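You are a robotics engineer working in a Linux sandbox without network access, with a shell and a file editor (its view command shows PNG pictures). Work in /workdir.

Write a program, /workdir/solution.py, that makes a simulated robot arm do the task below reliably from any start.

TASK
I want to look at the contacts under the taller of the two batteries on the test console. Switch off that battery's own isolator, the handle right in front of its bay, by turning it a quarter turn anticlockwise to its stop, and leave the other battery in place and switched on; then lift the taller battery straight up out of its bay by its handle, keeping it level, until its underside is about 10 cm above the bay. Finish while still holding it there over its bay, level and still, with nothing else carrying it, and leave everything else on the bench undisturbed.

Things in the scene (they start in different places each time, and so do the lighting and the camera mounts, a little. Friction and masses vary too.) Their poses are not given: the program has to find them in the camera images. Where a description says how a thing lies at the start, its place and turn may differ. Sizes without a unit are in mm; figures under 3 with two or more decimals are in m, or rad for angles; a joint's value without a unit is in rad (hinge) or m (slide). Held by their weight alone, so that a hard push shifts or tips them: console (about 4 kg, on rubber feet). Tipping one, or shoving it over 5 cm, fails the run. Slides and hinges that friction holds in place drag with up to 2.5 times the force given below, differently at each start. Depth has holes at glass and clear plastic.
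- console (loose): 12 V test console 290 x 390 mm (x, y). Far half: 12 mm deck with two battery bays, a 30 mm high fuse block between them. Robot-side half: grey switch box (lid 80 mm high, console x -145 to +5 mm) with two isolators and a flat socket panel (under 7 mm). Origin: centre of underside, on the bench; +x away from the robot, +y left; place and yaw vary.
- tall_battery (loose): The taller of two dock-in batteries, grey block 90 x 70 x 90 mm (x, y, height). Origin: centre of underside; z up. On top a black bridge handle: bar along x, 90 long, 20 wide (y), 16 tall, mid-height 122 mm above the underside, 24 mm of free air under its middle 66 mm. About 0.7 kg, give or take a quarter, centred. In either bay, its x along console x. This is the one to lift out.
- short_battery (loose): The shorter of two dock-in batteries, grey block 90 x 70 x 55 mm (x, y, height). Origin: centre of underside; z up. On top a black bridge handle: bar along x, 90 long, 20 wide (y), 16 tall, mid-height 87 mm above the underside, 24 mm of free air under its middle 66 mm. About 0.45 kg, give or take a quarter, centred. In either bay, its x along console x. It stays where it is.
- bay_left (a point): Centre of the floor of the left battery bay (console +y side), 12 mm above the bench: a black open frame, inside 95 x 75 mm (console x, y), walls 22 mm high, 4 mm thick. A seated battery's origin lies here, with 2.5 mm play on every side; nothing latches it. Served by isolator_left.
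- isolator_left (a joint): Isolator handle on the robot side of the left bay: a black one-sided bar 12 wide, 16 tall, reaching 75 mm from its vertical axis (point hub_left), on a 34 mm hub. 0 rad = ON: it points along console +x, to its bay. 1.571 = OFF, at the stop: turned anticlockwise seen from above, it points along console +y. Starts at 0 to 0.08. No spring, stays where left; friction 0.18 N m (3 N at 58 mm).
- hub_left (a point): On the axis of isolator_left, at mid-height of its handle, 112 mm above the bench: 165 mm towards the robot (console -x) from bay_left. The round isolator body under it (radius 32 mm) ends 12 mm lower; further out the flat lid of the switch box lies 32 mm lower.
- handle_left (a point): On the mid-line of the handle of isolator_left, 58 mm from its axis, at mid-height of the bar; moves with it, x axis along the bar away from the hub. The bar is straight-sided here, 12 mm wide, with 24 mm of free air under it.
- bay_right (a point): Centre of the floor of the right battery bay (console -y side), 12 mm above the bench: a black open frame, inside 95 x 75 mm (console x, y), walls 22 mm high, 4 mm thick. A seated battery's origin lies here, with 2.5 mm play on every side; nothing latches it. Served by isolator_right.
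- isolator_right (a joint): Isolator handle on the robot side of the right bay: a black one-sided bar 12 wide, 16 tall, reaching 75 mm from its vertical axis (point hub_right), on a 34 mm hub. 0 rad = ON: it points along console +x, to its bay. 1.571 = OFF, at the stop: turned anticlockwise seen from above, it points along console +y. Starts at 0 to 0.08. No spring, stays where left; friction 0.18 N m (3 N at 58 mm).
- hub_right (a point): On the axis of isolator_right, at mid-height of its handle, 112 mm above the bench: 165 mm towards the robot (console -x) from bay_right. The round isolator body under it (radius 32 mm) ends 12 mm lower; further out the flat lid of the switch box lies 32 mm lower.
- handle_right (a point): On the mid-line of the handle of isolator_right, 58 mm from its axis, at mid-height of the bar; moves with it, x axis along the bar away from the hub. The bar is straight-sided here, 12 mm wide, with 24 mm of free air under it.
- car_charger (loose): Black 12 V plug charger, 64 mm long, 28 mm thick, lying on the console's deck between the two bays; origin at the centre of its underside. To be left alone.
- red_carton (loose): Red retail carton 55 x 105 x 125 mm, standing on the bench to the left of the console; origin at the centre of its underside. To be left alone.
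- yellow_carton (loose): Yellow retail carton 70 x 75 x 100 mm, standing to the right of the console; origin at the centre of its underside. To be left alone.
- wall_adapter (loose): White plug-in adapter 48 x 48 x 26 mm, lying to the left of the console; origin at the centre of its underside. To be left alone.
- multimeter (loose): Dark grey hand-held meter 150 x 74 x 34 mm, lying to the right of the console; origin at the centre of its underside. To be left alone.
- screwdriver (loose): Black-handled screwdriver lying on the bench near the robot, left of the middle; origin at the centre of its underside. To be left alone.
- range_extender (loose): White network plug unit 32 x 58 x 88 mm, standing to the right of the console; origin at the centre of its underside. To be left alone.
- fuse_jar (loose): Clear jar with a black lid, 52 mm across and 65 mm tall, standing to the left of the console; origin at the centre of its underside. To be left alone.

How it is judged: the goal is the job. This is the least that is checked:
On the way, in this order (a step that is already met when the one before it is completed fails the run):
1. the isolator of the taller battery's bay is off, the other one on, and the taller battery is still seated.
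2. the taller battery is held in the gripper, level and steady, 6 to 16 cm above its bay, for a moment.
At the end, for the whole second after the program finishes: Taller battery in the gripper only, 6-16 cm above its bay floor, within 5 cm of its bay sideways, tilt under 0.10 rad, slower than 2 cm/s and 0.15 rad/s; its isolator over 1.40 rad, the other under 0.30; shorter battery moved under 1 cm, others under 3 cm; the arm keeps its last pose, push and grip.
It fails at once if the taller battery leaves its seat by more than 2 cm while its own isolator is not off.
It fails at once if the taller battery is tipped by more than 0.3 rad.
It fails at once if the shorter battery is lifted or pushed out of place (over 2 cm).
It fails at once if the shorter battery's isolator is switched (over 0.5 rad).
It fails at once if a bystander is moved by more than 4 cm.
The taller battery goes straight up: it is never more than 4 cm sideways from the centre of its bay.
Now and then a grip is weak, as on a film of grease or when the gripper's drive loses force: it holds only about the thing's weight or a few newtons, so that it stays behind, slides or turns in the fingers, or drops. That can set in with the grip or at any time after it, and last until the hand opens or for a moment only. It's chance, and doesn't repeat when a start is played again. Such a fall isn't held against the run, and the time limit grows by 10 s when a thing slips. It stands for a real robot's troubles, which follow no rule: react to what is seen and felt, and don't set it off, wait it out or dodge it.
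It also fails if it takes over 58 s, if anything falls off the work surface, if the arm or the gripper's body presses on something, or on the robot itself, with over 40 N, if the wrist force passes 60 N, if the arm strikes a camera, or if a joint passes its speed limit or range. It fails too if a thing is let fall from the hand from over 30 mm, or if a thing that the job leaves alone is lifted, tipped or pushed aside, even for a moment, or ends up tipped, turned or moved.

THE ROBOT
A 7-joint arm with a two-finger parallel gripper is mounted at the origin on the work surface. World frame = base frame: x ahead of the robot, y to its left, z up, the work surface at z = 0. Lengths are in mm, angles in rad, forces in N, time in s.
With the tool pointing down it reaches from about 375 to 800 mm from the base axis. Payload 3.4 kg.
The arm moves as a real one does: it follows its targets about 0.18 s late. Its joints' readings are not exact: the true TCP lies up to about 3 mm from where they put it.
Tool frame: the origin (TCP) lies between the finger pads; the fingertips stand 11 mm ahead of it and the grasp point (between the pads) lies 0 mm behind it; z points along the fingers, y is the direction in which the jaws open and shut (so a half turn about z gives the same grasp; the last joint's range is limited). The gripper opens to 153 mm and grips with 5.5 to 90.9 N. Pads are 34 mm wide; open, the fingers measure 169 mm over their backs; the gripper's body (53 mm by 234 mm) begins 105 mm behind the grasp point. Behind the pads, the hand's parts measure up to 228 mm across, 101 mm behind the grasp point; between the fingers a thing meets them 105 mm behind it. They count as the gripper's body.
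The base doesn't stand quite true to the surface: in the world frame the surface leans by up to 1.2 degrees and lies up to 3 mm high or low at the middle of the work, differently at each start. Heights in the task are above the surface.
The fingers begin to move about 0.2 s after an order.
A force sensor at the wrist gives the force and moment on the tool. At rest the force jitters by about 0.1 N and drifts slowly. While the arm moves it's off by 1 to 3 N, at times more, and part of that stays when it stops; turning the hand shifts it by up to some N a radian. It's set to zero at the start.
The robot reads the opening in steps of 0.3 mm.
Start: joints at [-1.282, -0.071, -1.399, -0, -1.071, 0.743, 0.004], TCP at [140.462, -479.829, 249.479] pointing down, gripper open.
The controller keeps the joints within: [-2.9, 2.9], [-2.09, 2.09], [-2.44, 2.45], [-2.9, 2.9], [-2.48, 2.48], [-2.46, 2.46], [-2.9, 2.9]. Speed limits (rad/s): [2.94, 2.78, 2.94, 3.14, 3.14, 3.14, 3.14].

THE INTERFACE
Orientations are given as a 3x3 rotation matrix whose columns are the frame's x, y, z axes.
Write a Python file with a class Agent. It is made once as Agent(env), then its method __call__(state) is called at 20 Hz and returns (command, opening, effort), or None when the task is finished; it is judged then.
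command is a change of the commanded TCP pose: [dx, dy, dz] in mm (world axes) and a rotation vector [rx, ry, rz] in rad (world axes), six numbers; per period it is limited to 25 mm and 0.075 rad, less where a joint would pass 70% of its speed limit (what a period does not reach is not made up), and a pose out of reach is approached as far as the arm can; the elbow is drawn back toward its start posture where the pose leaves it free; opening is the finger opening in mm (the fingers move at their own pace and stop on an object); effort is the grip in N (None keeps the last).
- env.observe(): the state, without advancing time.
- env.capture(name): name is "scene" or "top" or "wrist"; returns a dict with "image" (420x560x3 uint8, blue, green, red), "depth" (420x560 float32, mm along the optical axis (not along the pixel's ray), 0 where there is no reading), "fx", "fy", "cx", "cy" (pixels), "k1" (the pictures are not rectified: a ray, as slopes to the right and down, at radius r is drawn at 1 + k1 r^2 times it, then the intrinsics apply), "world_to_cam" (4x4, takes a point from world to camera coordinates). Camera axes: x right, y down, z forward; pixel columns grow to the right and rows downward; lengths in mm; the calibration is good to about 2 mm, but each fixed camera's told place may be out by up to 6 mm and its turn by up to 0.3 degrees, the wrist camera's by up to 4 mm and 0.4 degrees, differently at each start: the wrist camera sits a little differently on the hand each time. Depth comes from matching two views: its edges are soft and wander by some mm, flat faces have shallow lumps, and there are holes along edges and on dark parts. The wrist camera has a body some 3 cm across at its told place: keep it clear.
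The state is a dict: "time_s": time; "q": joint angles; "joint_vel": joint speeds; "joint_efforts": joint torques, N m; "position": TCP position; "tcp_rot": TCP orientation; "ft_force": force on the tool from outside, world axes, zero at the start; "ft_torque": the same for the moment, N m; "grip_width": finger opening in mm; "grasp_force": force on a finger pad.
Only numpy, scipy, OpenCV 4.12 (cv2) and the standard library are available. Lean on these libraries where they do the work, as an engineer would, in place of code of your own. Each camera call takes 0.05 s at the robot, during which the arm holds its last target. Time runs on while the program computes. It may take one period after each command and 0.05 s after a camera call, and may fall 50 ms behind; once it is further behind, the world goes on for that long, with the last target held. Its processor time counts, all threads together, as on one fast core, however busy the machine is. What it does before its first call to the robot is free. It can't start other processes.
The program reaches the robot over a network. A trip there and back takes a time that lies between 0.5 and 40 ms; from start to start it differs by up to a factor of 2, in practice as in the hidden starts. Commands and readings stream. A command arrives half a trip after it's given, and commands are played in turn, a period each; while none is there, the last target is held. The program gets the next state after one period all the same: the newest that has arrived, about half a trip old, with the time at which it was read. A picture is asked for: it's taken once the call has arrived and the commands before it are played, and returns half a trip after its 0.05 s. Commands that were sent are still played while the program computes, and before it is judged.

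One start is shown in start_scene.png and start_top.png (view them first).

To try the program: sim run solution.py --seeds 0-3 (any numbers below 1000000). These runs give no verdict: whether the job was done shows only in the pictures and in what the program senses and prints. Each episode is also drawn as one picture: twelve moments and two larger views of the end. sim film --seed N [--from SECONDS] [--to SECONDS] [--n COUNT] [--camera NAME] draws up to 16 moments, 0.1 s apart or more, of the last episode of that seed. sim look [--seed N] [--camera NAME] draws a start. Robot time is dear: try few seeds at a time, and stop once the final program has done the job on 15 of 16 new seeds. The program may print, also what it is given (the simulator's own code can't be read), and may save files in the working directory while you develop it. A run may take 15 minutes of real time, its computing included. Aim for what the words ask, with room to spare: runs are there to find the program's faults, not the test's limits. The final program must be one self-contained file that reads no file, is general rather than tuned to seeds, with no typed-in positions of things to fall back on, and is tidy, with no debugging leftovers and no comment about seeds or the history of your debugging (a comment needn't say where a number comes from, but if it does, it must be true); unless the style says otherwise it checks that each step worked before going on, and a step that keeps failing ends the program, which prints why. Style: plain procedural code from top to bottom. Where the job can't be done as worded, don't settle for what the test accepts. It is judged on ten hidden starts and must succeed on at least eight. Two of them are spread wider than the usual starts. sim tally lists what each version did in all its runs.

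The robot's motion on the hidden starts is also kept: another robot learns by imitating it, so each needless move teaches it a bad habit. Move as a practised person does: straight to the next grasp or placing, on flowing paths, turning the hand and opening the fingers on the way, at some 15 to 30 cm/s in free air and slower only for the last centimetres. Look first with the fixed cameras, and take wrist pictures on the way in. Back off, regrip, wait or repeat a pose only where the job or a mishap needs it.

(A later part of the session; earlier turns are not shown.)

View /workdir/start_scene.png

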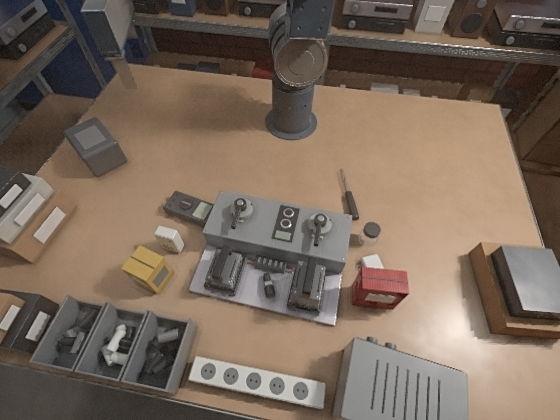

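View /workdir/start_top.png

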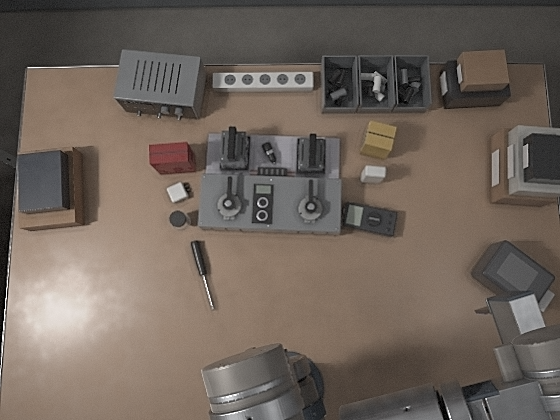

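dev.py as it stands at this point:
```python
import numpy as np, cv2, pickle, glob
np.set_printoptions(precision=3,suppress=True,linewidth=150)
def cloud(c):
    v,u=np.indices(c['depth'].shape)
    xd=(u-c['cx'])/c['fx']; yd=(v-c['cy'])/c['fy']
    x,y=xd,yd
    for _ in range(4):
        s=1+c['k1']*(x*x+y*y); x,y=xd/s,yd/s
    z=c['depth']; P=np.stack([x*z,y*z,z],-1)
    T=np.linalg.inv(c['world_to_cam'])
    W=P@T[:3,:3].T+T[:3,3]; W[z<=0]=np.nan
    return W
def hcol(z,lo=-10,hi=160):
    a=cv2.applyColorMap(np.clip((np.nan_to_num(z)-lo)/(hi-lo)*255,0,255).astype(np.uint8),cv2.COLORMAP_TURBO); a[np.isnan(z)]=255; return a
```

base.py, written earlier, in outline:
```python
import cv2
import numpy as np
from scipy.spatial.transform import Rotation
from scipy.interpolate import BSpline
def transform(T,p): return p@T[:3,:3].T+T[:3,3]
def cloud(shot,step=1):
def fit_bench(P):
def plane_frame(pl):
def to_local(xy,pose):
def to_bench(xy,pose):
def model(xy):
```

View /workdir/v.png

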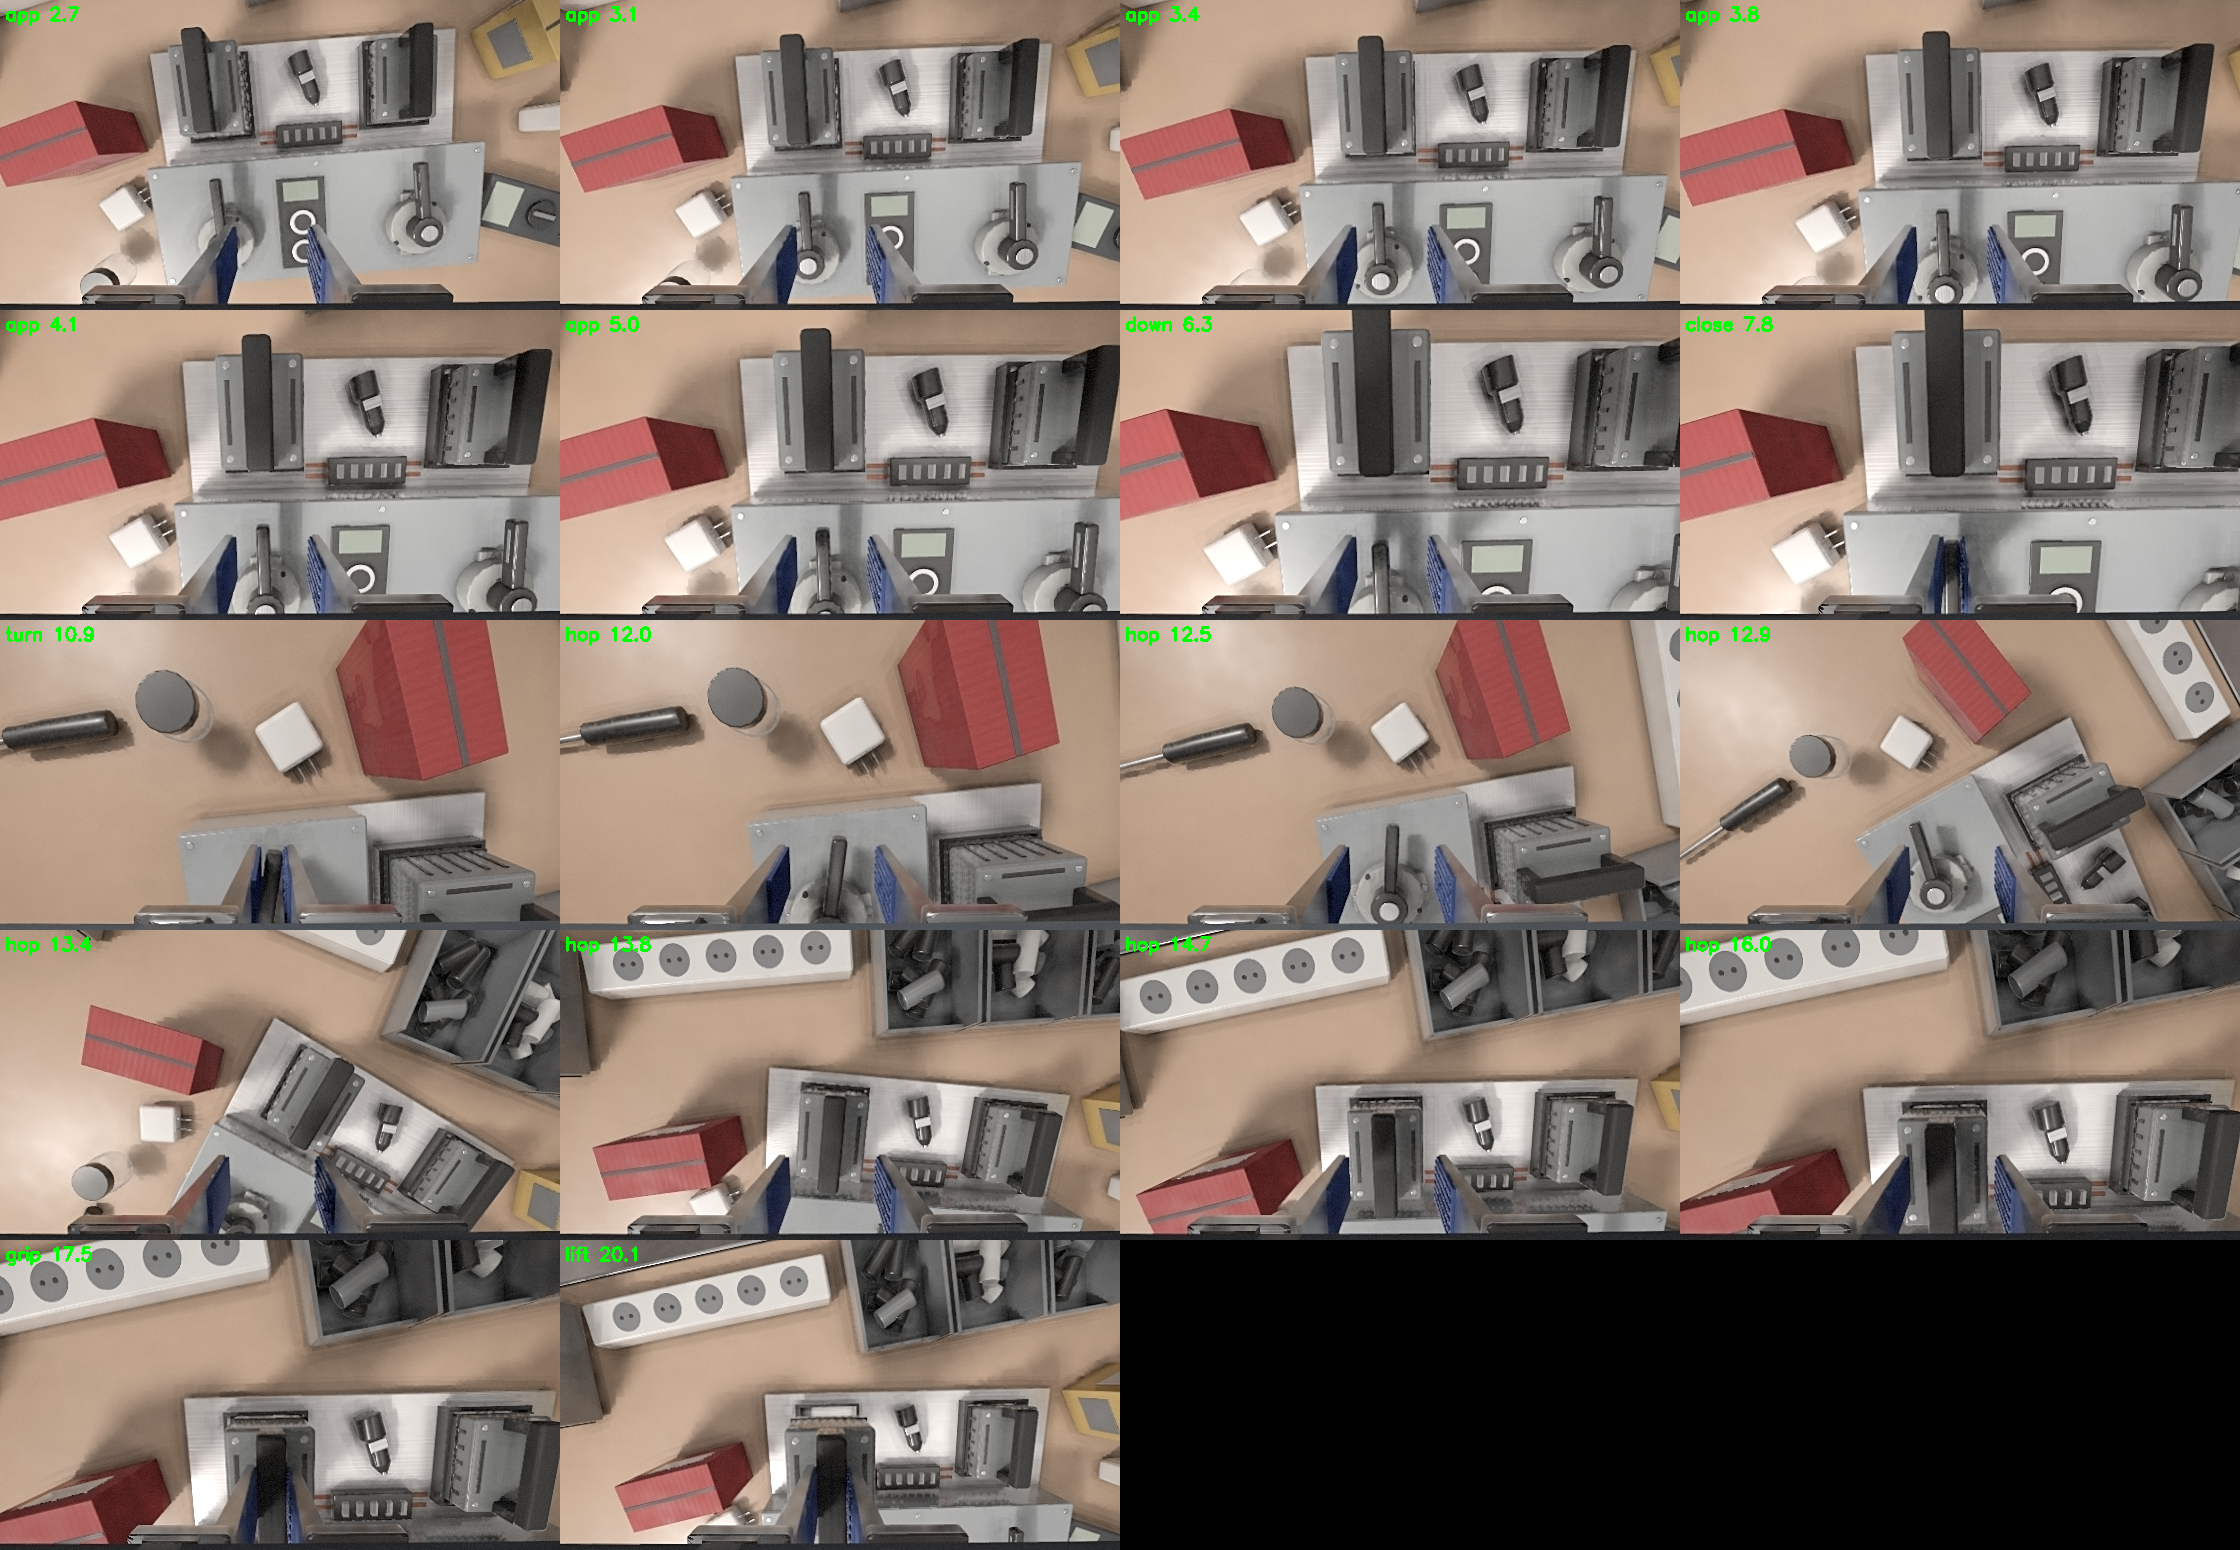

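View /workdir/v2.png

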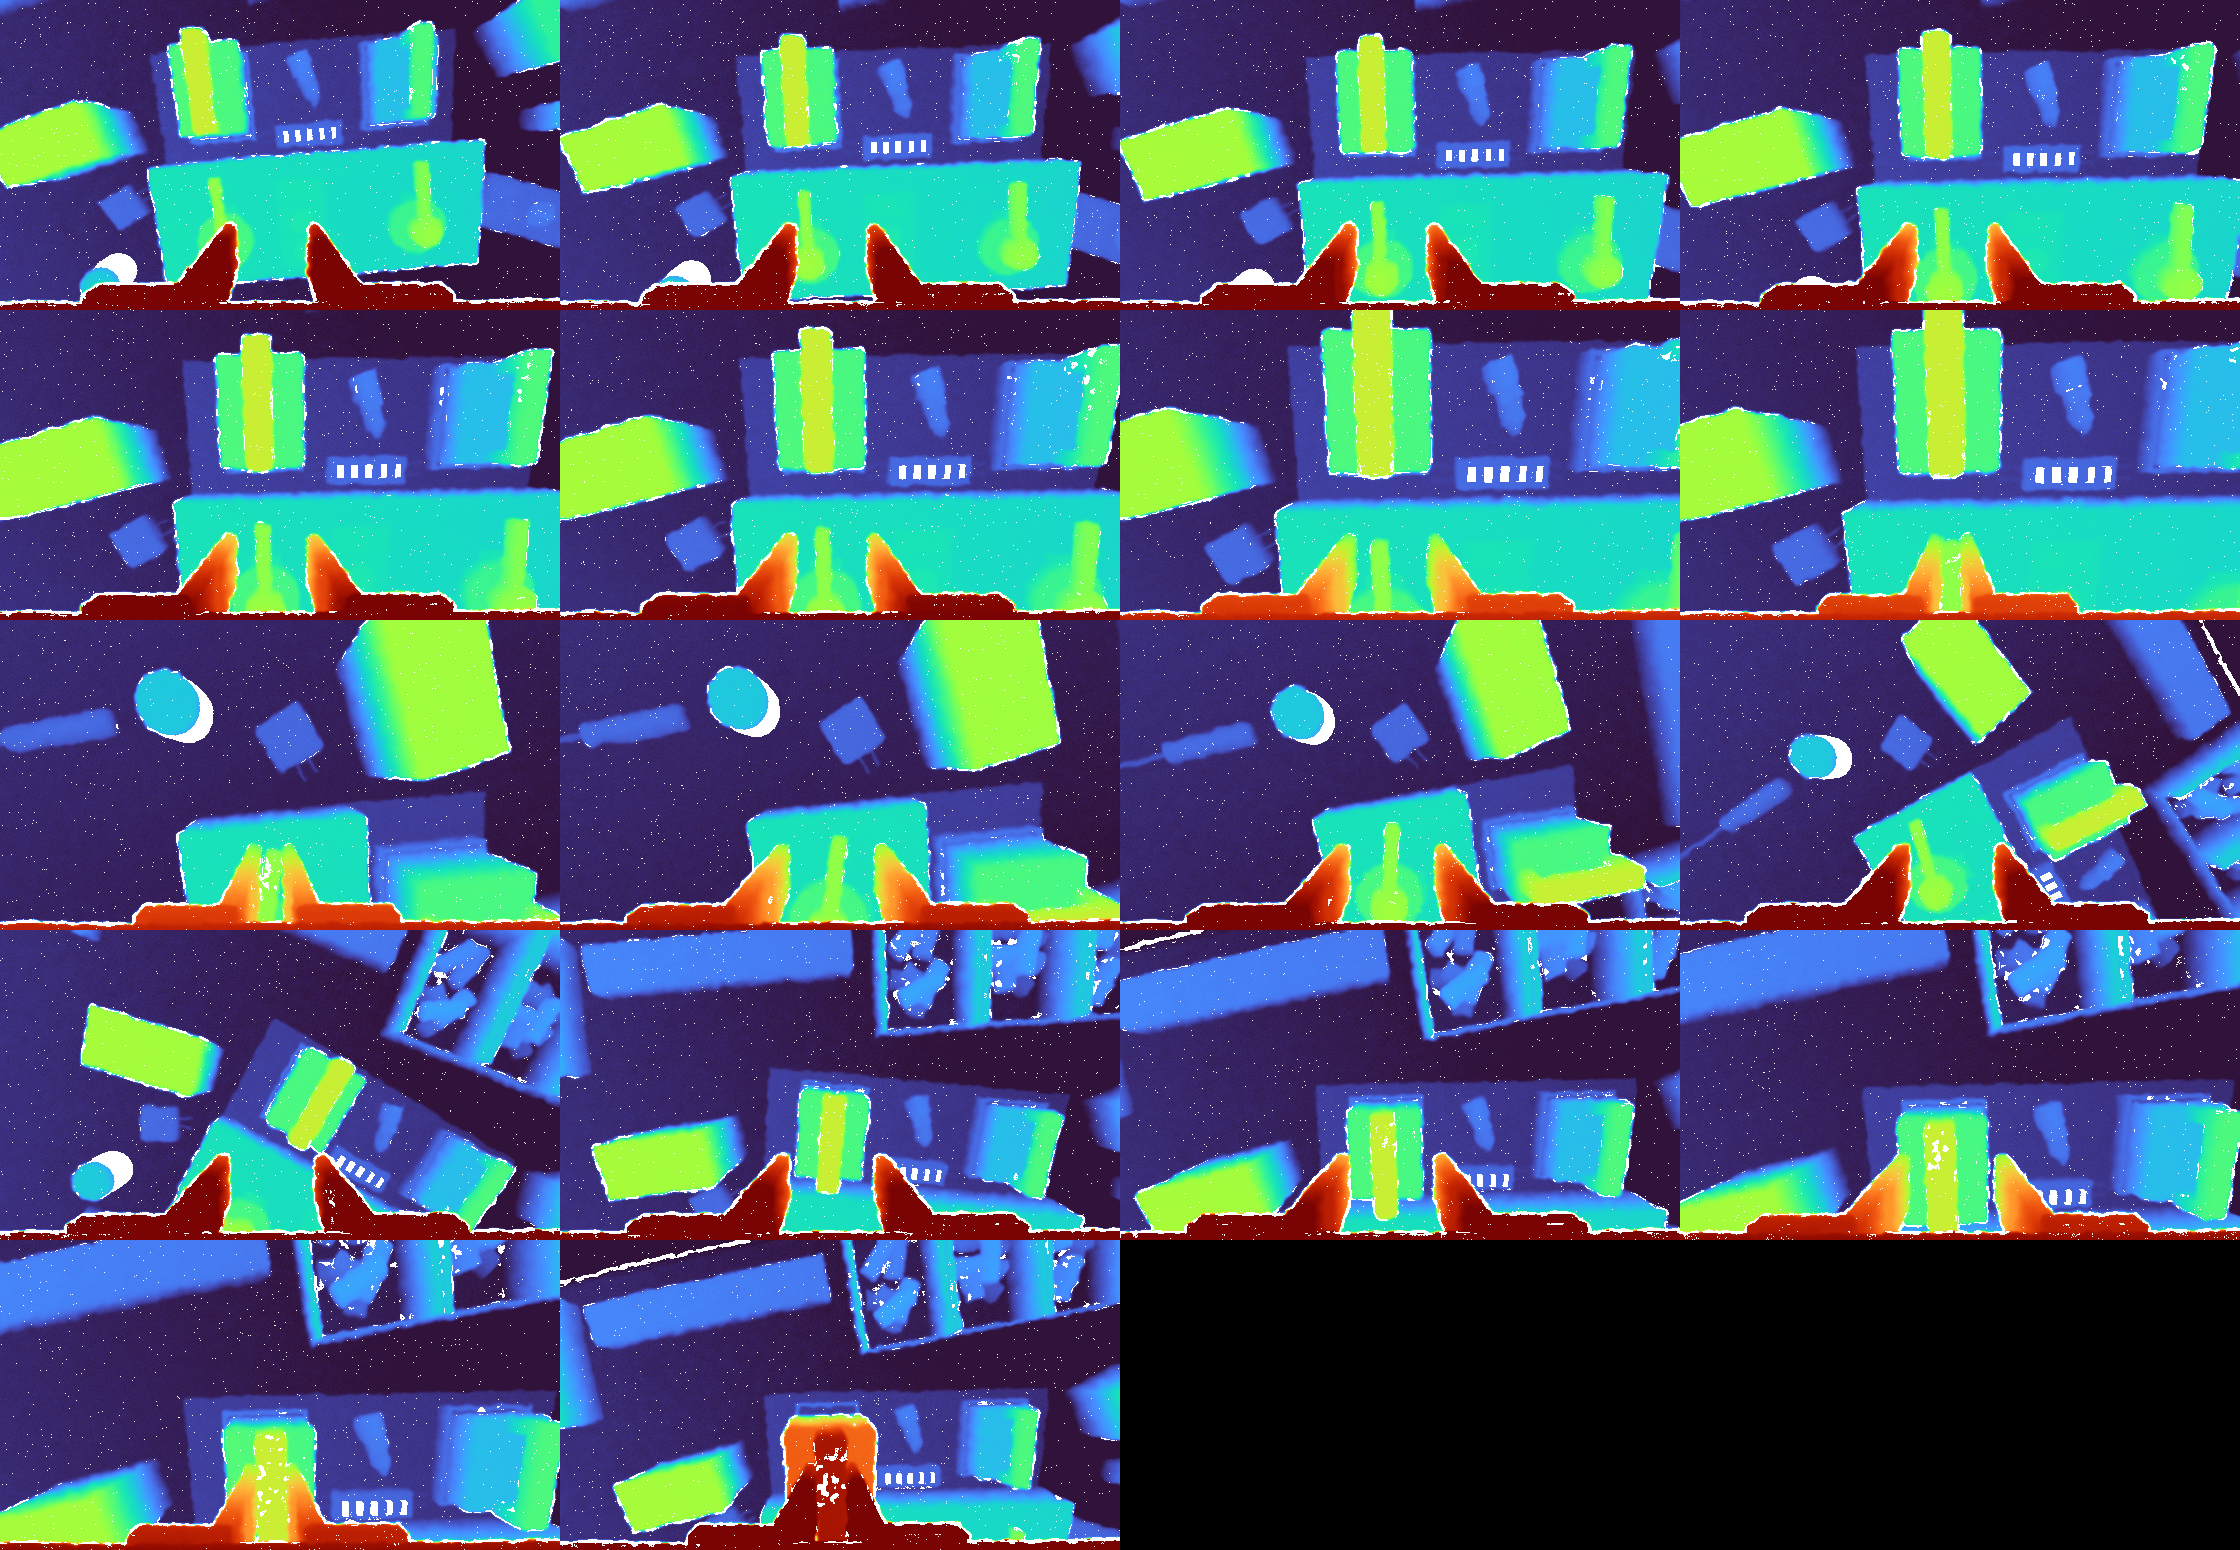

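```bash
cd /workdir; cat > v4.py <<'E'
from dev import *
import base
S=[]
for f in sorted(glob.glob('data/g_*')):
    d=pickle.load(open(f,'rb'));S.append((d['wrist'],d['state']))
T=np.eye(4);T[:3,:3]=d['state']['tcp_rot'];T[:3,3]=d['state']['position']
M=np.linalg.inv(T)@np.linalg.inv(d['wrist']['world_to_cam'])
for f in sorted(glob.glob('data/p_*')):
    log,shots,*_=pickle.load(open(f,'rb'));S+=[(c,st) for t,n,c,st in shots if n=='wrist'][1:4:2]
rows=[]
for c,st in S:
    c=dict(c,world_to_cam=np.linalg.inv(M));P=base.cloud(c);w=st['grip_width']/2
    P=P[(P[:,2]<25)&(P[:,2]>-100)&(abs(P[:,1])<w+40)&(abs(P[:,0])<40)]
    ims=[]
    for s in(1,-1):
        Q=P[P[:,1]*s>0]
        for a in (Q[:,0],Q[:,1]-s*w):
            im=np.full((320,480,3),255,np.uint8)
            for g in range(-100,21,10):cv2.line(im,(400+g*4,0),(400+g*4,320),(220,220,220) if g else (0,0,255))
            for g in range(-40,41,10):cv2.line(im,(0,160+g*4),(480,160+g*4),(220,220,220) if g else (0,0,255))
            im[np.clip(160+a*4,0,319).astype(int),np.clip(400+Q[:,2]*4,0,479).astype(int)]=0;ims.append(im[40:280])
    rows.append(np.hstack(ims))
cv2.imwrite('v.png',np.vstack(rows))
E
python3 v4.py
```

View /workdir/v.png

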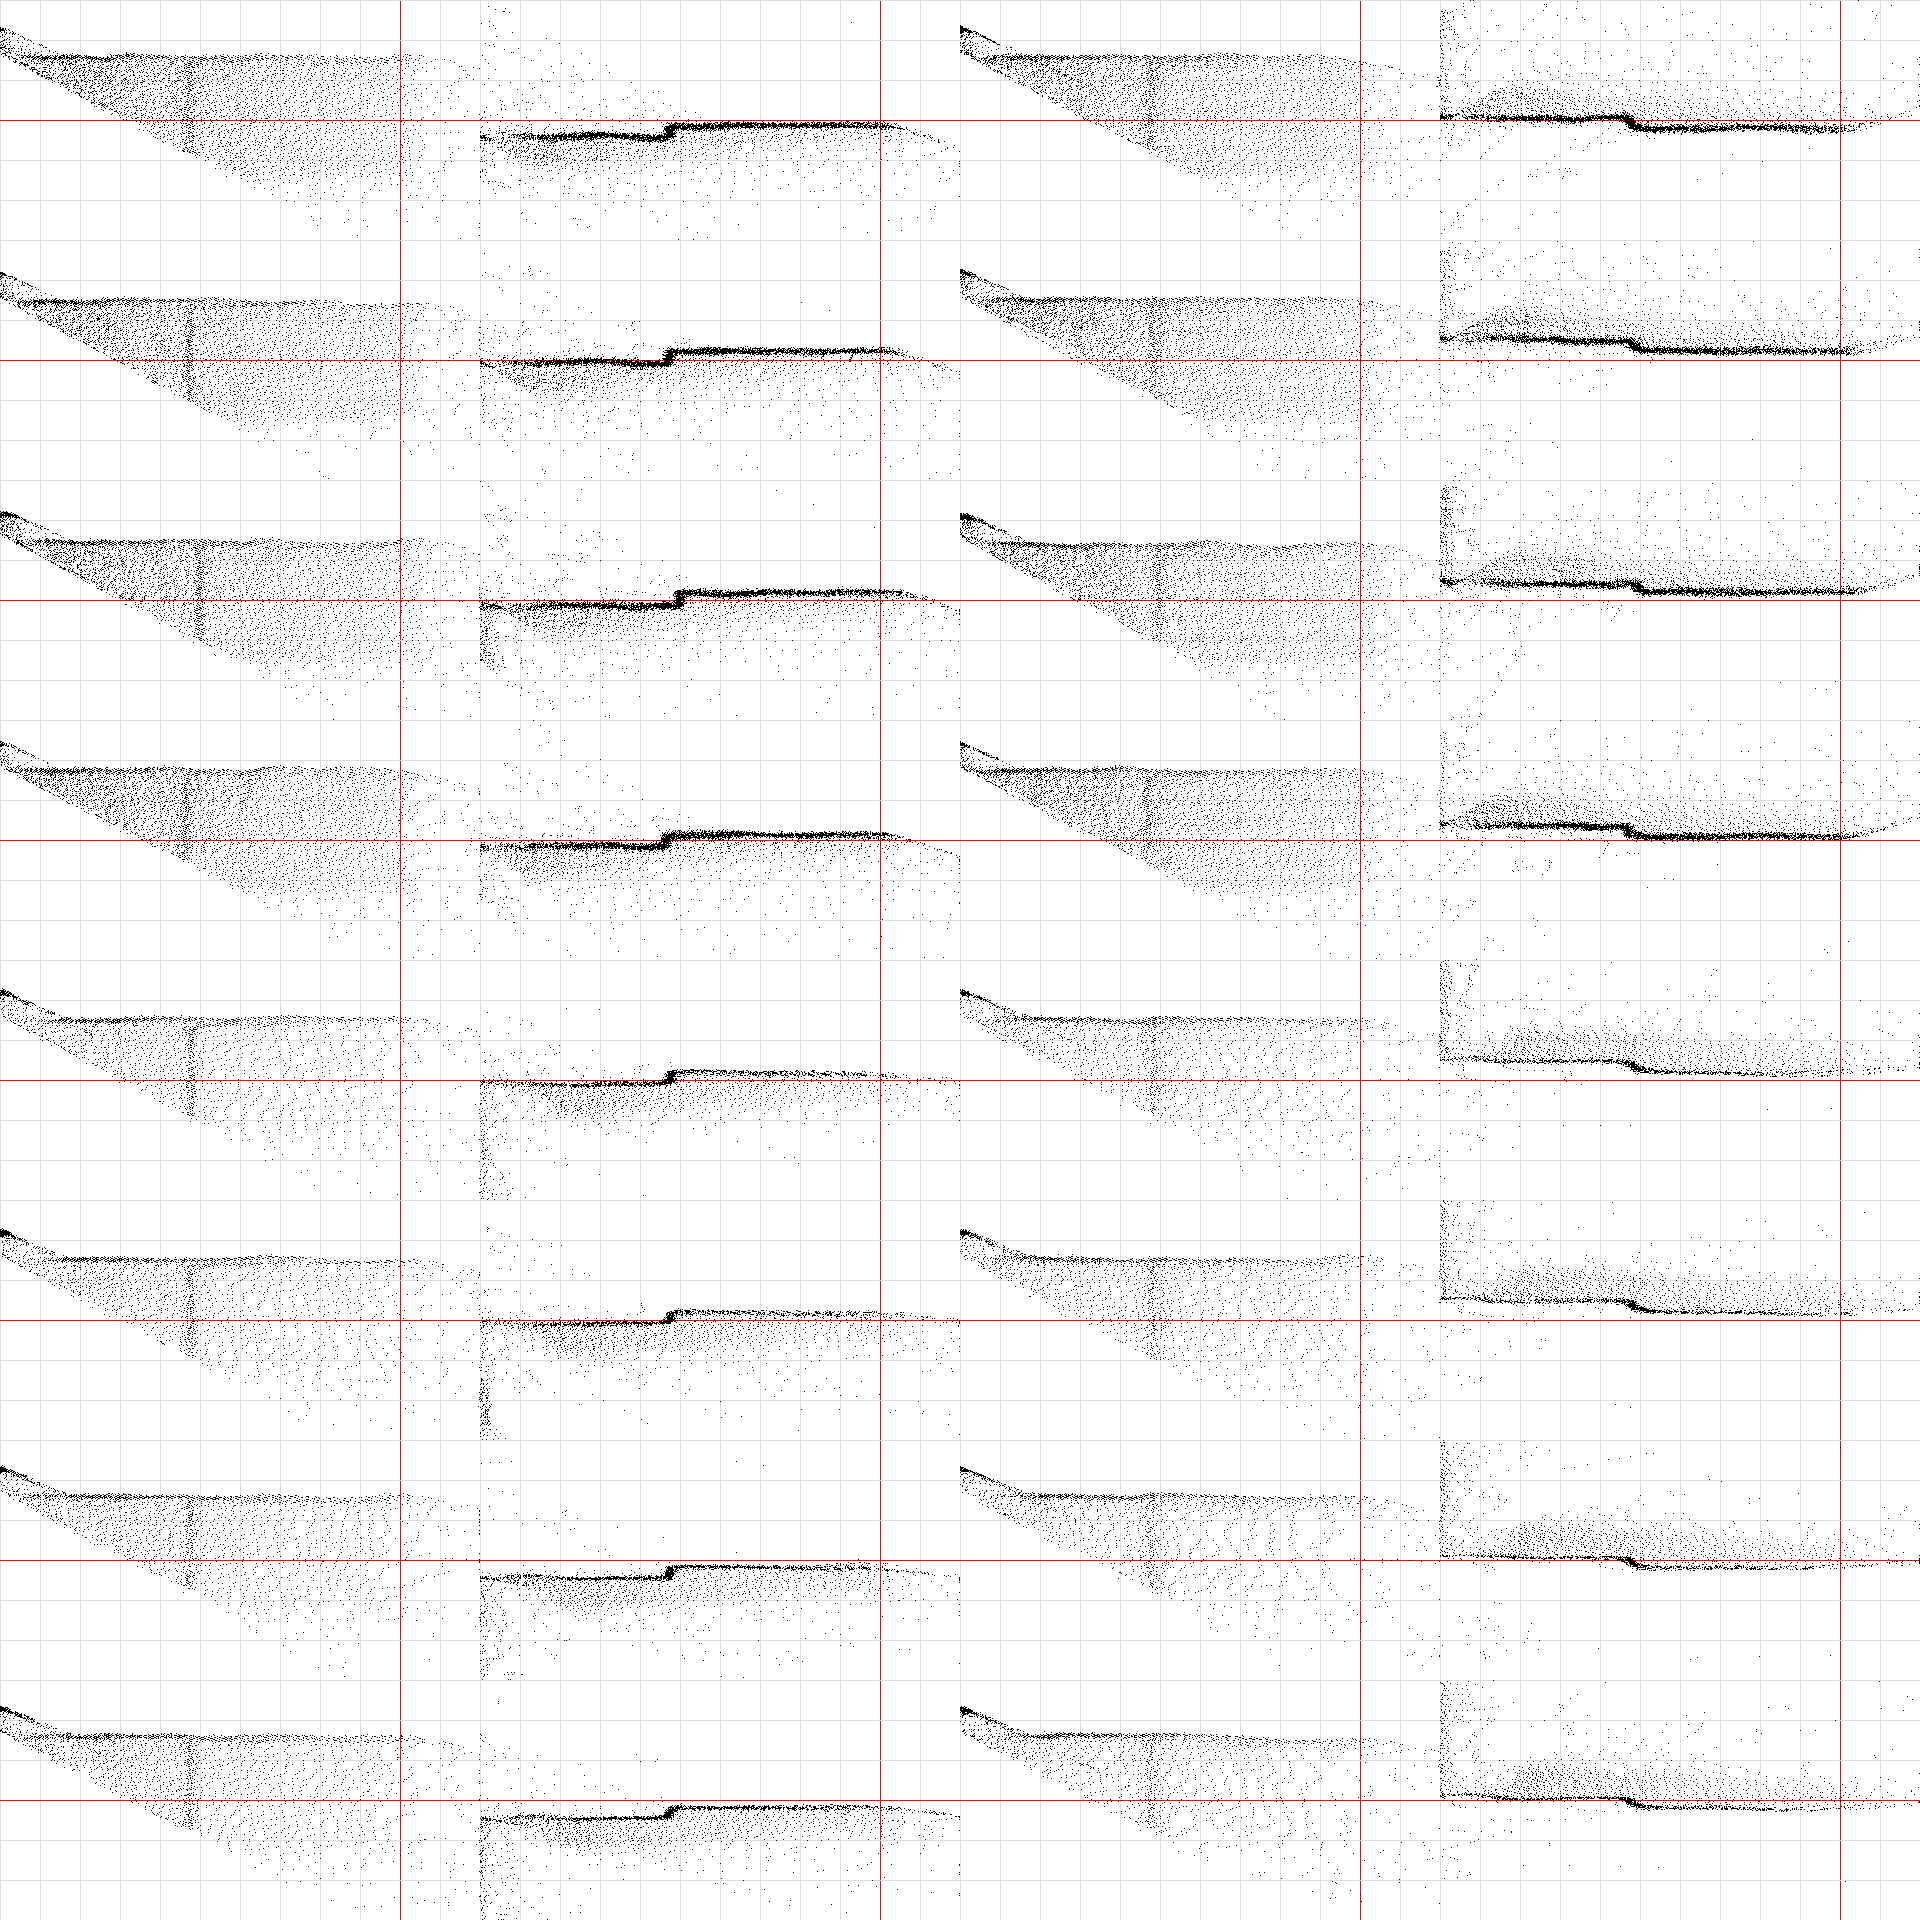

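```bash
cd /workdir; cat > solution.py <<'E'
"""Switch off the taller battery's isolator, then lift that battery out of its bay and hold it.

All planning is done in the bench frame (the world frame, leant and shifted onto the work surface).
A pose is [x, y, z, roll, pitch, yaw]. A hand pose with zero angles points straight down, with the
jaws along y and the wrist camera on the +x side. Lengths are in mm, angles in rad, forces in N.
"""
from types import SimpleNamespace

import cv2
import numpy as np
from scipy.interpolate import BSpline
from scipy.optimize import least_squares
from scipy.spatial.transform import Rotation
from scipy.special import expit

cv2.setNumThreads(1)

PERIOD = 0.05
TOOL_IN_HAND = np.diag([-1.0, 1.0, -1.0, 1.0])
PAD_EDGE = 16.3             # from the TCP to the pads' side edge, as the depth picture shows it

# The console, in its own frame; heights are above the bench.
HUB_X, BAY_X, BAY_Y = -85.0, 80.0, 108.0
LID_Z, DECK_Z = 80.0, 12.0
LEVER_Z, LEVER_RADIUS, LEVER_WIDTH = 112.0, 58.0, 12.0
OFF_ANGLE = np.pi / 2

# The taller battery; heights are above its underside.
BLOCK_TOP, BAR_TOP, BAR_WIDTH = 90.0, 130.0, 20.0
GRASP_Z = 116.0
LIFT = 100.0

LEVER_OPENING, LEVER_GRIP = 50.0, 30.0
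BAR_OPENING, BAR_GRIP = 60.0, 60.0
FREE_SPEED, CARRY_SPEED, CONTACT_SPEED = 270.0, 130.0, 25.0
FREE_TURN_RATE, LEVER_TURN_RATE = 1.25, 0.95
BUMP_FORCE = 20.0
TRIES = 4


class StepFailed(Exception):
    """A step of the job did not work and cannot be put right."""


# ---------------------------------------------------------------- geometry

def pose(x=0.0, y=0.0, z=0.0, yaw=0.0):
    return np.array([x, y, z, 0.0, 0.0, yaw])


def to_matrix(p):
    m = np.eye(4)
    m[:3, :3] = Rotation.from_euler("xyz", p[3:]).as_matrix()
    m[:3, 3] = p[:3]
    return m


def to_pose(m):
    return np.r_[m[:3, 3], Rotation.from_matrix(m[:3, :3]).as_euler("xyz")]


def compose(a, b):
    return to_pose(to_matrix(a) @ to_matrix(b))


def invert(p):
    return to_pose(np.linalg.inv(to_matrix(p)))


def transform(m, points):
    return points @ m[:3, :3].T + m[:3, 3]


def seen_from(p, points):
    return transform(np.linalg.inv(to_matrix(p)), points)


def tilt(p):
    return np.hypot(p[3], p[4])


def box_distance(x, y, half_x, half_y):
    return np.maximum(abs(x) - half_x, abs(y) - half_y)


def lever_outline(x, y):
    return np.minimum(np.hypot(x, y) - 17.0, box_distance(x - 37.5, y, 37.5, LEVER_WIDTH / 2))


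def block_outline(x, y):
    return box_distance(x, y, 45.0, 35.0)


def bar_outline(x, y):
    return box_distance(x, y, 45.0, BAR_WIDTH / 2)


# ---------------------------------------------------------------- perception

def point_cloud(shot, camera):
    """The depth picture as points, in the frame in which the camera's pose (4x4) is given."""
    rows, cols = np.nonzero(shot["depth"] > 0)
    depth = shot["depth"][rows, cols]
    u, v = (cols - shot["cx"]) / shot["fx"], (rows - shot["cy"]) / shot["fy"]
    drawn = u * u + v * v
    stretch = 1 + shot["k1"] * drawn / (1 + shot["k1"] * drawn) ** 2
    return transform(camera, np.column_stack([u * depth / stretch, v * depth / stretch, depth]))


def fit_plane(points, bands):
    """The frame on the plane that most points lie in, fitted in ever narrower bands about z = 0."""
    design = np.column_stack([points[:, :2], np.ones(len(points))])
    plane = np.zeros(3)
    for band in bands:
        near = abs(design @ plane - points[:, 2]) < band
        plane = np.linalg.lstsq(design[near], points[near, 2], rcond=None)[0]
    return np.array([0.0, 0.0, plane[2], np.arctan(plane[1]), -np.arctan(plane[0]), 0.0])


def find_console(points):
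    """Match the console's height profile against a height map of the bench."""
    cell, corner, shape, half, ceiling = 4.0, np.array([150.0, -600.0]), (210, 300), 60, 105.0
    index = np.round((points[:, :2] - corner) / cell).astype(int)
    keep = (index >= 0).all(1) & (index < shape).all(1) & (points[:, 2] < 200)
    flat = np.ravel_multi_index(index[keep].T, shape)
    total, count = (
        cv2.GaussianBlur(np.bincount(flat, w, np.prod(shape)).reshape(shape).astype(np.float32), (0, 0), 1)
        for w in (np.clip(points[keep, 2], 0, ceiling), None))
    heights = total / (count + 1e-3)

    grid_x, grid_y = np.mgrid[-half:half + 1, -half:half + 1] * cell
    matches = []
    for yaw in np.arange(-0.8, 0.81, 0.04):
        x = grid_x * np.cos(yaw) + grid_y * np.sin(yaw)
        y = abs(grid_y * np.cos(yaw) - grid_x * np.sin(yaw))
        model = np.where(box_distance(x, y, 145, 195) < 0, np.where(x < 5, LID_Z, DECK_Z), 0.0)
        model[np.hypot(x - HUB_X, y - BAY_Y) < 30] = ceiling
        model[block_outline(x - BAY_X, y - BAY_Y) < 0] = 90.0
        mask = (box_distance(x, y, 165, 215) < 0).astype(np.float32)
        errors = cv2.matchTemplate(heights, model.astype(np.float32), cv2.TM_SQDIFF, mask=mask)
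        error, _, (col, row), _ = cv2.minMaxLoc(errors)
        matches.append((np.sqrt(error / mask.sum()), *(corner + (np.array([row, col]) + half) * cell), yaw))
    error, x, y, yaw = min(matches)
    if error > 28:
        raise StepFailed(f"the console is not in the pictures (best match is {error:.0f} mm off)")
    return pose(x, y, 0.0, yaw)


def find_taller_side(points, console):
    """+1 if the taller battery is in the left bay, -1 if it is in the right one."""
    x, y, z = seen_from(console, points).T
    tops = {}
    for side in (1, -1):
        over_bay = (box_distance(x - BAY_X, y - side * BAY_Y, 35, 25) < 0) & (z < 200)
        tops[side] = np.percentile(z[over_bay], 90) if over_bay.sum() > 50 else np.nan
    if not abs(tops[1] - tops[-1]) > 15:
        raise StepFailed(f"cannot tell which battery is taller (tops {tops[1]:.0f} and {tops[-1]:.0f} mm)")
    return max(tops, key=tops.get)


def calibrate_wrist_camera(robot):
    """Correct the wrist camera's told mount by where it sees the open finger pads."""
    shot = robot.env.capture("wrist")
    hand = robot.bench @ to_matrix(hand_pose(robot))
    robot.mount = np.linalg.inv(shot["world_to_cam"] @ hand)
    x, y, z = point_cloud(shot, robot.mount).T
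    pads = (abs(x) < 25) & (z > 10) & (z < 45) & (abs(abs(y) - robot.state["grip_width"] / 2) < 10)
    left, right = pads & (y > 0), pads & (y < 0)
    if min(left.sum(), right.sum()) < 100:
        raise StepFailed("the wrist camera does not show the finger pads")
    error = np.array([np.percentile(x[pads], 98) - PAD_EDGE, (np.median(y[left]) + np.median(y[right])) / 2])
    robot.mount_fix = np.linalg.inv(robot.mount) @ to_matrix(pose(*-error)) @ robot.mount
    robot.mount = robot.mount @ robot.mount_fix


def wrist_view(robot):
    """A wrist picture: points with the fingers left out, and the poses of camera and hand."""
    shot = robot.env.capture("wrist")
    camera = np.linalg.inv(shot["world_to_cam"] @ robot.bench) @ robot.mount_fix
    hand = camera @ np.linalg.inv(robot.mount)
    points = point_cloud(shot, robot.mount)
    x, y, z = points.T
    fingers = (abs(x) < 24) & (abs(y) > robot.state["grip_width"] / 2 - 4) & (z > -20) | (z > 50)
    keep = ~fingers & (abs(x) < 220) & (abs(y) < 140)
    return SimpleNamespace(points=transform(hand, points[keep]), eye=camera[:3, 3], hand=to_pose(hand))


def fit_outline(view, guess, outline, level, margin):
    """Slide and turn `guess` until `outline` covers what stands above `level` in its frame.

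    Returns the pose, or None if the picture does not show that shape.
    """
    points, eye = seen_from(guess, view.points), seen_from(guess, view.eye)
    raised = points[:, 2] > level
    reach = np.where(raised, 1.0, (level - eye[2]) / (points[:, 2] - eye[2]))
    xy = eye[:2] + (points[:, :2] - eye[:2]) * reach[:, None]
    near = np.flatnonzero(outline(*xy.T) < margin)
    near = near[::1 + len(near) // 3000]
    xy, raised = xy[near], raised[near]
    if raised.sum() < 100:
        return None

    def distance(move):
        cos, sin = np.cos(move[2]), np.sin(move[2])
        return outline(*((xy - move[:2]) @ [[cos, -sin], [sin, cos]]).T)

    move = np.zeros(3)
    for softness in (4.0, 1.2):
        move = least_squares(lambda m: expit(-distance(m) / softness) - raised, move,
                             x_scale=[1, 1, 0.02], ftol=1e-4, max_nfev=15).x
    inside = distance(move) < 0
    if (inside & raised).sum() < 0.7 * (inside | raised).sum():
        return None
    return compose(guess, pose(move[0], move[1], 0.0, move[2]))


def find_lever(view, guess):
    """The isolator handle: on its axis, at the bar's mid-height, x along the bar."""
    points = seen_from(guess, view.points)
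    x, y, z = points.T
    radius = np.hypot(x, y)
    lid = (radius < 80) & (radius > 42) & (abs(z + LEVER_Z - LID_Z) < 12)
    bar = (radius < 80) & (radius > 42) & (abs(z - 6) < 12)
    if lid.sum() < 200 or bar.sum() < 50:
        return None
    guess = compose(guess, pose(z=np.median(z[lid]) + LEVER_Z - LID_Z,
                                yaw=np.median(np.arctan2(y[bar], x[bar]))))
    return fit_outline(view, guess, lever_outline, level=0.0, margin=16)


def find_battery(view, guess):
    """The taller battery (centre of its underside), with the tilt of its block's top face."""
    battery = guess
    for search in (22.0, 4.0):
        top = compose(battery, pose(z=BLOCK_TOP))
        points = seen_from(top, view.points)
        x, y, z = points.T
        face = (block_outline(x, y) < -4) & (bar_outline(x, y) > 4) & (abs(z) < search + 8)
        if face.sum() < 200:
            return None
        top = compose(top, pose(z=np.median(z[face])))
        top = compose(top, fit_plane(seen_from(top, view.points[face]), (search, 4, 2, 1.5)))
        top = fit_outline(view, top, block_outline, level=-6.0, margin=search / 2 + 6)
        if top is None:
            return None
        battery = compose(top, pose(z=-BLOCK_TOP))
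    return battery


def hand_pose(robot):
    tool = np.eye(4)
    tool[:3, :3], tool[:3, 3] = robot.state["tcp_rot"], robot.state["position"]
    return to_pose(np.linalg.inv(robot.bench) @ tool @ TOOL_IN_HAND)
E
cat > t1.py <<'E'
from dev import *
import solution as S, time
from solution import *
for f in sorted(glob.glob('data/p_*')):
    log,shots,bench,con,side=pickle.load(open(f,'rb'))
    # start picture of the same seed
    g=[pickle.load(open(x,'rb')) for x in glob.glob('data/g_*')]
    g=min(g,key=lambda d:abs(d['top']['world_to_cam']-shots[0][2]['world_to_cam']).sum())
    r=SimpleNamespace(bench=bench,state=g['state'],env=SimpleNamespace(capture=lambda n:g['wrist']))
    calibrate_wrist_camera(r);print('mount',r.mount[:3,3],con,side)
    C=pose(con[0],con[1],0,con[2])
    for tag,n,c,st in shots:
        if n!='wrist':continue
        r.state=st;r.env.capture=lambda n:c
        t=time.process_time();v=wrist_view(r);t1=time.process_time()
        L=find_lever(v,compose(C,pose(HUB_X,side*BAY_Y,LEVER_Z,0 if st['time_s']<9 else 1.5)));t2=time.process_time()
        B=find_battery(v,compose(C,pose(BAY_X,side*BAY_Y,12+100*(tag=='lift'))));t3=time.process_time()
        f=lambda p:None if p is None else compose(invert(C),p)
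        print(tag,'%.1f z%.0f'%(st['time_s'],v.hand[2]),f(L),f(B),np.round(np.diff([t,t1,t2,t3])*1000))
E
OMP_NUM_THREADS=1 python3 t1.py
```

```text
mount [ 72.012  -3.095 195.718] [ 592.   -146.     -0.18] 1
app 2.7 z232 [-89.542 115.305 111.286   0.      0.      0.04 ] [ 75.407 129.328  18.088   0.264  -0.001   0.021] [21. 17. 46.]
app 3.1 z215 [-89.452 115.769 110.775   0.      0.      0.022] [ 75.689 119.727  10.824   0.007   0.001   0.012] [39. 21. 27.]
app 3.4 z196 [-88.561 114.902 110.789   0.      0.      0.037] [ 76.165 119.163  10.65    0.009   0.001   0.002] [25. 18. 31.]
app 3.8 z177 [-88.158 114.945 110.745   0.      0.      0.036] [ 76.705 118.735  10.603   0.01    0.002   0.003] [24. 19. 32.]
app 4.1 z161 [-88.104 114.865 110.753   0.      0.      0.025] [ 76.649 118.598  10.554   0.01    0.002   0.014] [25. 21. 34.]
app 5.0 z151 [-88.322 114.706 110.701   0.      0.      0.029] [ 76.409 118.52   10.584   0.009   0.002   0.021] [26. 21. 33.]
down 6.3 z113 [-88.738 113.517 110.71    0.      0.      0.05 ] [ 76.335 118.067  10.528   0.007   0.      0.012] [25. 24. 38.]
close 7.8 z113 [-88.078 117.408 110.624   0.      0.     -0.082] [ 76.839 118.178  10.516   0.009   0.002   0.016] [24. 30. 38.]
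turn 10.9 z113 [-91.151 111.341 110.638   0.      0.      1.342] [ 73.094 103.971  10.091  -0.02    0.008  -0.011] [24. 28. 41.]
hop 12.0 z129 [-90.017 111.366 110.676   0.      0.      1.37 ] [ 73.652 115.785   9.374   0.004   0.012   0.031] [24. 20. 33.]
hop 12.5 z169 [-90.063 112.112 110.67    0.      0.      1.381] [ 73.894 115.208   9.872   0.005  -0.003   0.021] [23. 19. 30.]
hop 12.9 z206 [-91.4   111.425 110.625   0.      0.      1.366] [ 72.876 115.61    9.794   0.002   0.006   0.014] [24. 21. 30.]
hop 13.4 z219 None [ 74.067 116.467  10.127   0.001  -0.002   0.012] [24.  2. 29.]
hop 13.8 z205 None [ 74.815 116.376  10.219   0.008  -0.001   0.023] [24.  3. 28.]
hop 14.7 z181 None [ 74.537 117.473  10.251   0.008   0.      0.012] [24.  3. 32.]
hop 16.0 z131 None [ 74.816 116.939  10.265   0.009   0.002   0.02 ] [25.  3. 36.]
grip 17.5 z131 None [ 74.756 114.872  11.609   0.046   0.004   0.013] [25.  3. 34.]
lift 20.1 z231 None [ 73.787 113.201 111.451   0.042   0.009   0.015] [24.  2. 29.]
mount [ 71.162  -6.998 195.747] [ 596.  -110.    -0.1] -1
app 2.8 z231 [ -85.582 -109.902  120.82     0.       0.       0.039] [  77.61  -106.642   20.249    0.001    0.004    0.039] [26. 18. 28.]
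app 3.1 z215 [ -85.923 -110.149  120.614    0.       0.       0.044] [  78.097 -106.811   20.162    0.003    0.004    0.017] [27. 17. 27.]
app 3.5 z195 [ -85.342 -110.419  120.478    0.       0.       0.051] [  79.026 -107.148   19.95     0.001    0.005   -0.007] [23. 15. 29.]
app 3.8 z176 [ -84.467 -110.691  120.36     0.       0.       0.053] [  79.058 -107.022   19.852    0.003    0.004    0.013] [27. 17. 29.]
app 4.2 z161 [ -83.579 -110.604  120.25     0.       0.       0.052] [  78.85  -107.031   19.757    0.003    0.006    0.013] [24. 18. 32.]
app 5.1 z150 [ -83.722 -110.539  120.144    0.       0.       0.05 ] [  78.829 -107.33    19.671    0.002    0.006    0.018] [24. 17. 30.]
down 6.4 z113 [ -84.519 -110.538  119.933    0.       0.       0.042] [  79.047 -107.945   19.418    0.002    0.003    0.023] [26. 19. 33.]
close 7.9 z112 [ -84.531 -109.34   119.883    0.       0.       0.017] [  78.963 -107.694   19.408    0.001    0.003    0.006] [26. 24. 33.]
turn 11.0 z112 [ -86.433 -111.309  120.082    0.       0.       1.455] [  76.751 -103.187   19.084   -0.043    0.024   -0.011] [25. 28. 38.]
hop 12.1 z128 [ -84.652 -111.787  120.232    0.       0.       1.491] [  78.202 -110.181   19.473   -0.005    0.011   -0.015] [24. 20. 29.]
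hop 12.6 z169 [ -84.202 -110.661  120.479    0.       0.       1.503] [  78.401 -108.297   19.642    0.001    0.002   -0.004] [19. 12. 19.]
hop 13.0 z205 [ -84.299 -111.618  120.553    0.       0.       1.516] [  79.318 -109.195   20.244   -0.013   -0.002    0.02 ] [18. 13. 21.]
hop 13.5 z218 None [  78.578 -107.937   19.827   -0.003    0.002    0.009] [24.  2. 30.]
hop 13.9 z204 None [  78.456 -108.28    19.678    0.002    0.007    0.012] [23.  2. 26.]
hop 14.8 z181 None [  79.282 -108.185   19.534    0.002    0.006    0.018] [24.  2. 28.]
hop 16.1 z131 None [  79.884 -108.045   19.246    0.002    0.003    0.038] [25.  3. 33.]
grip 17.7 z130 None [  79.154 -107.077   19.251    0.002    0.006    0.008] [24.  3. 30.]
lift 20.2 z230 None [  79.007 -107.635  119.182   -0.003    0.008    0.007] [24.  2. 30.]
```

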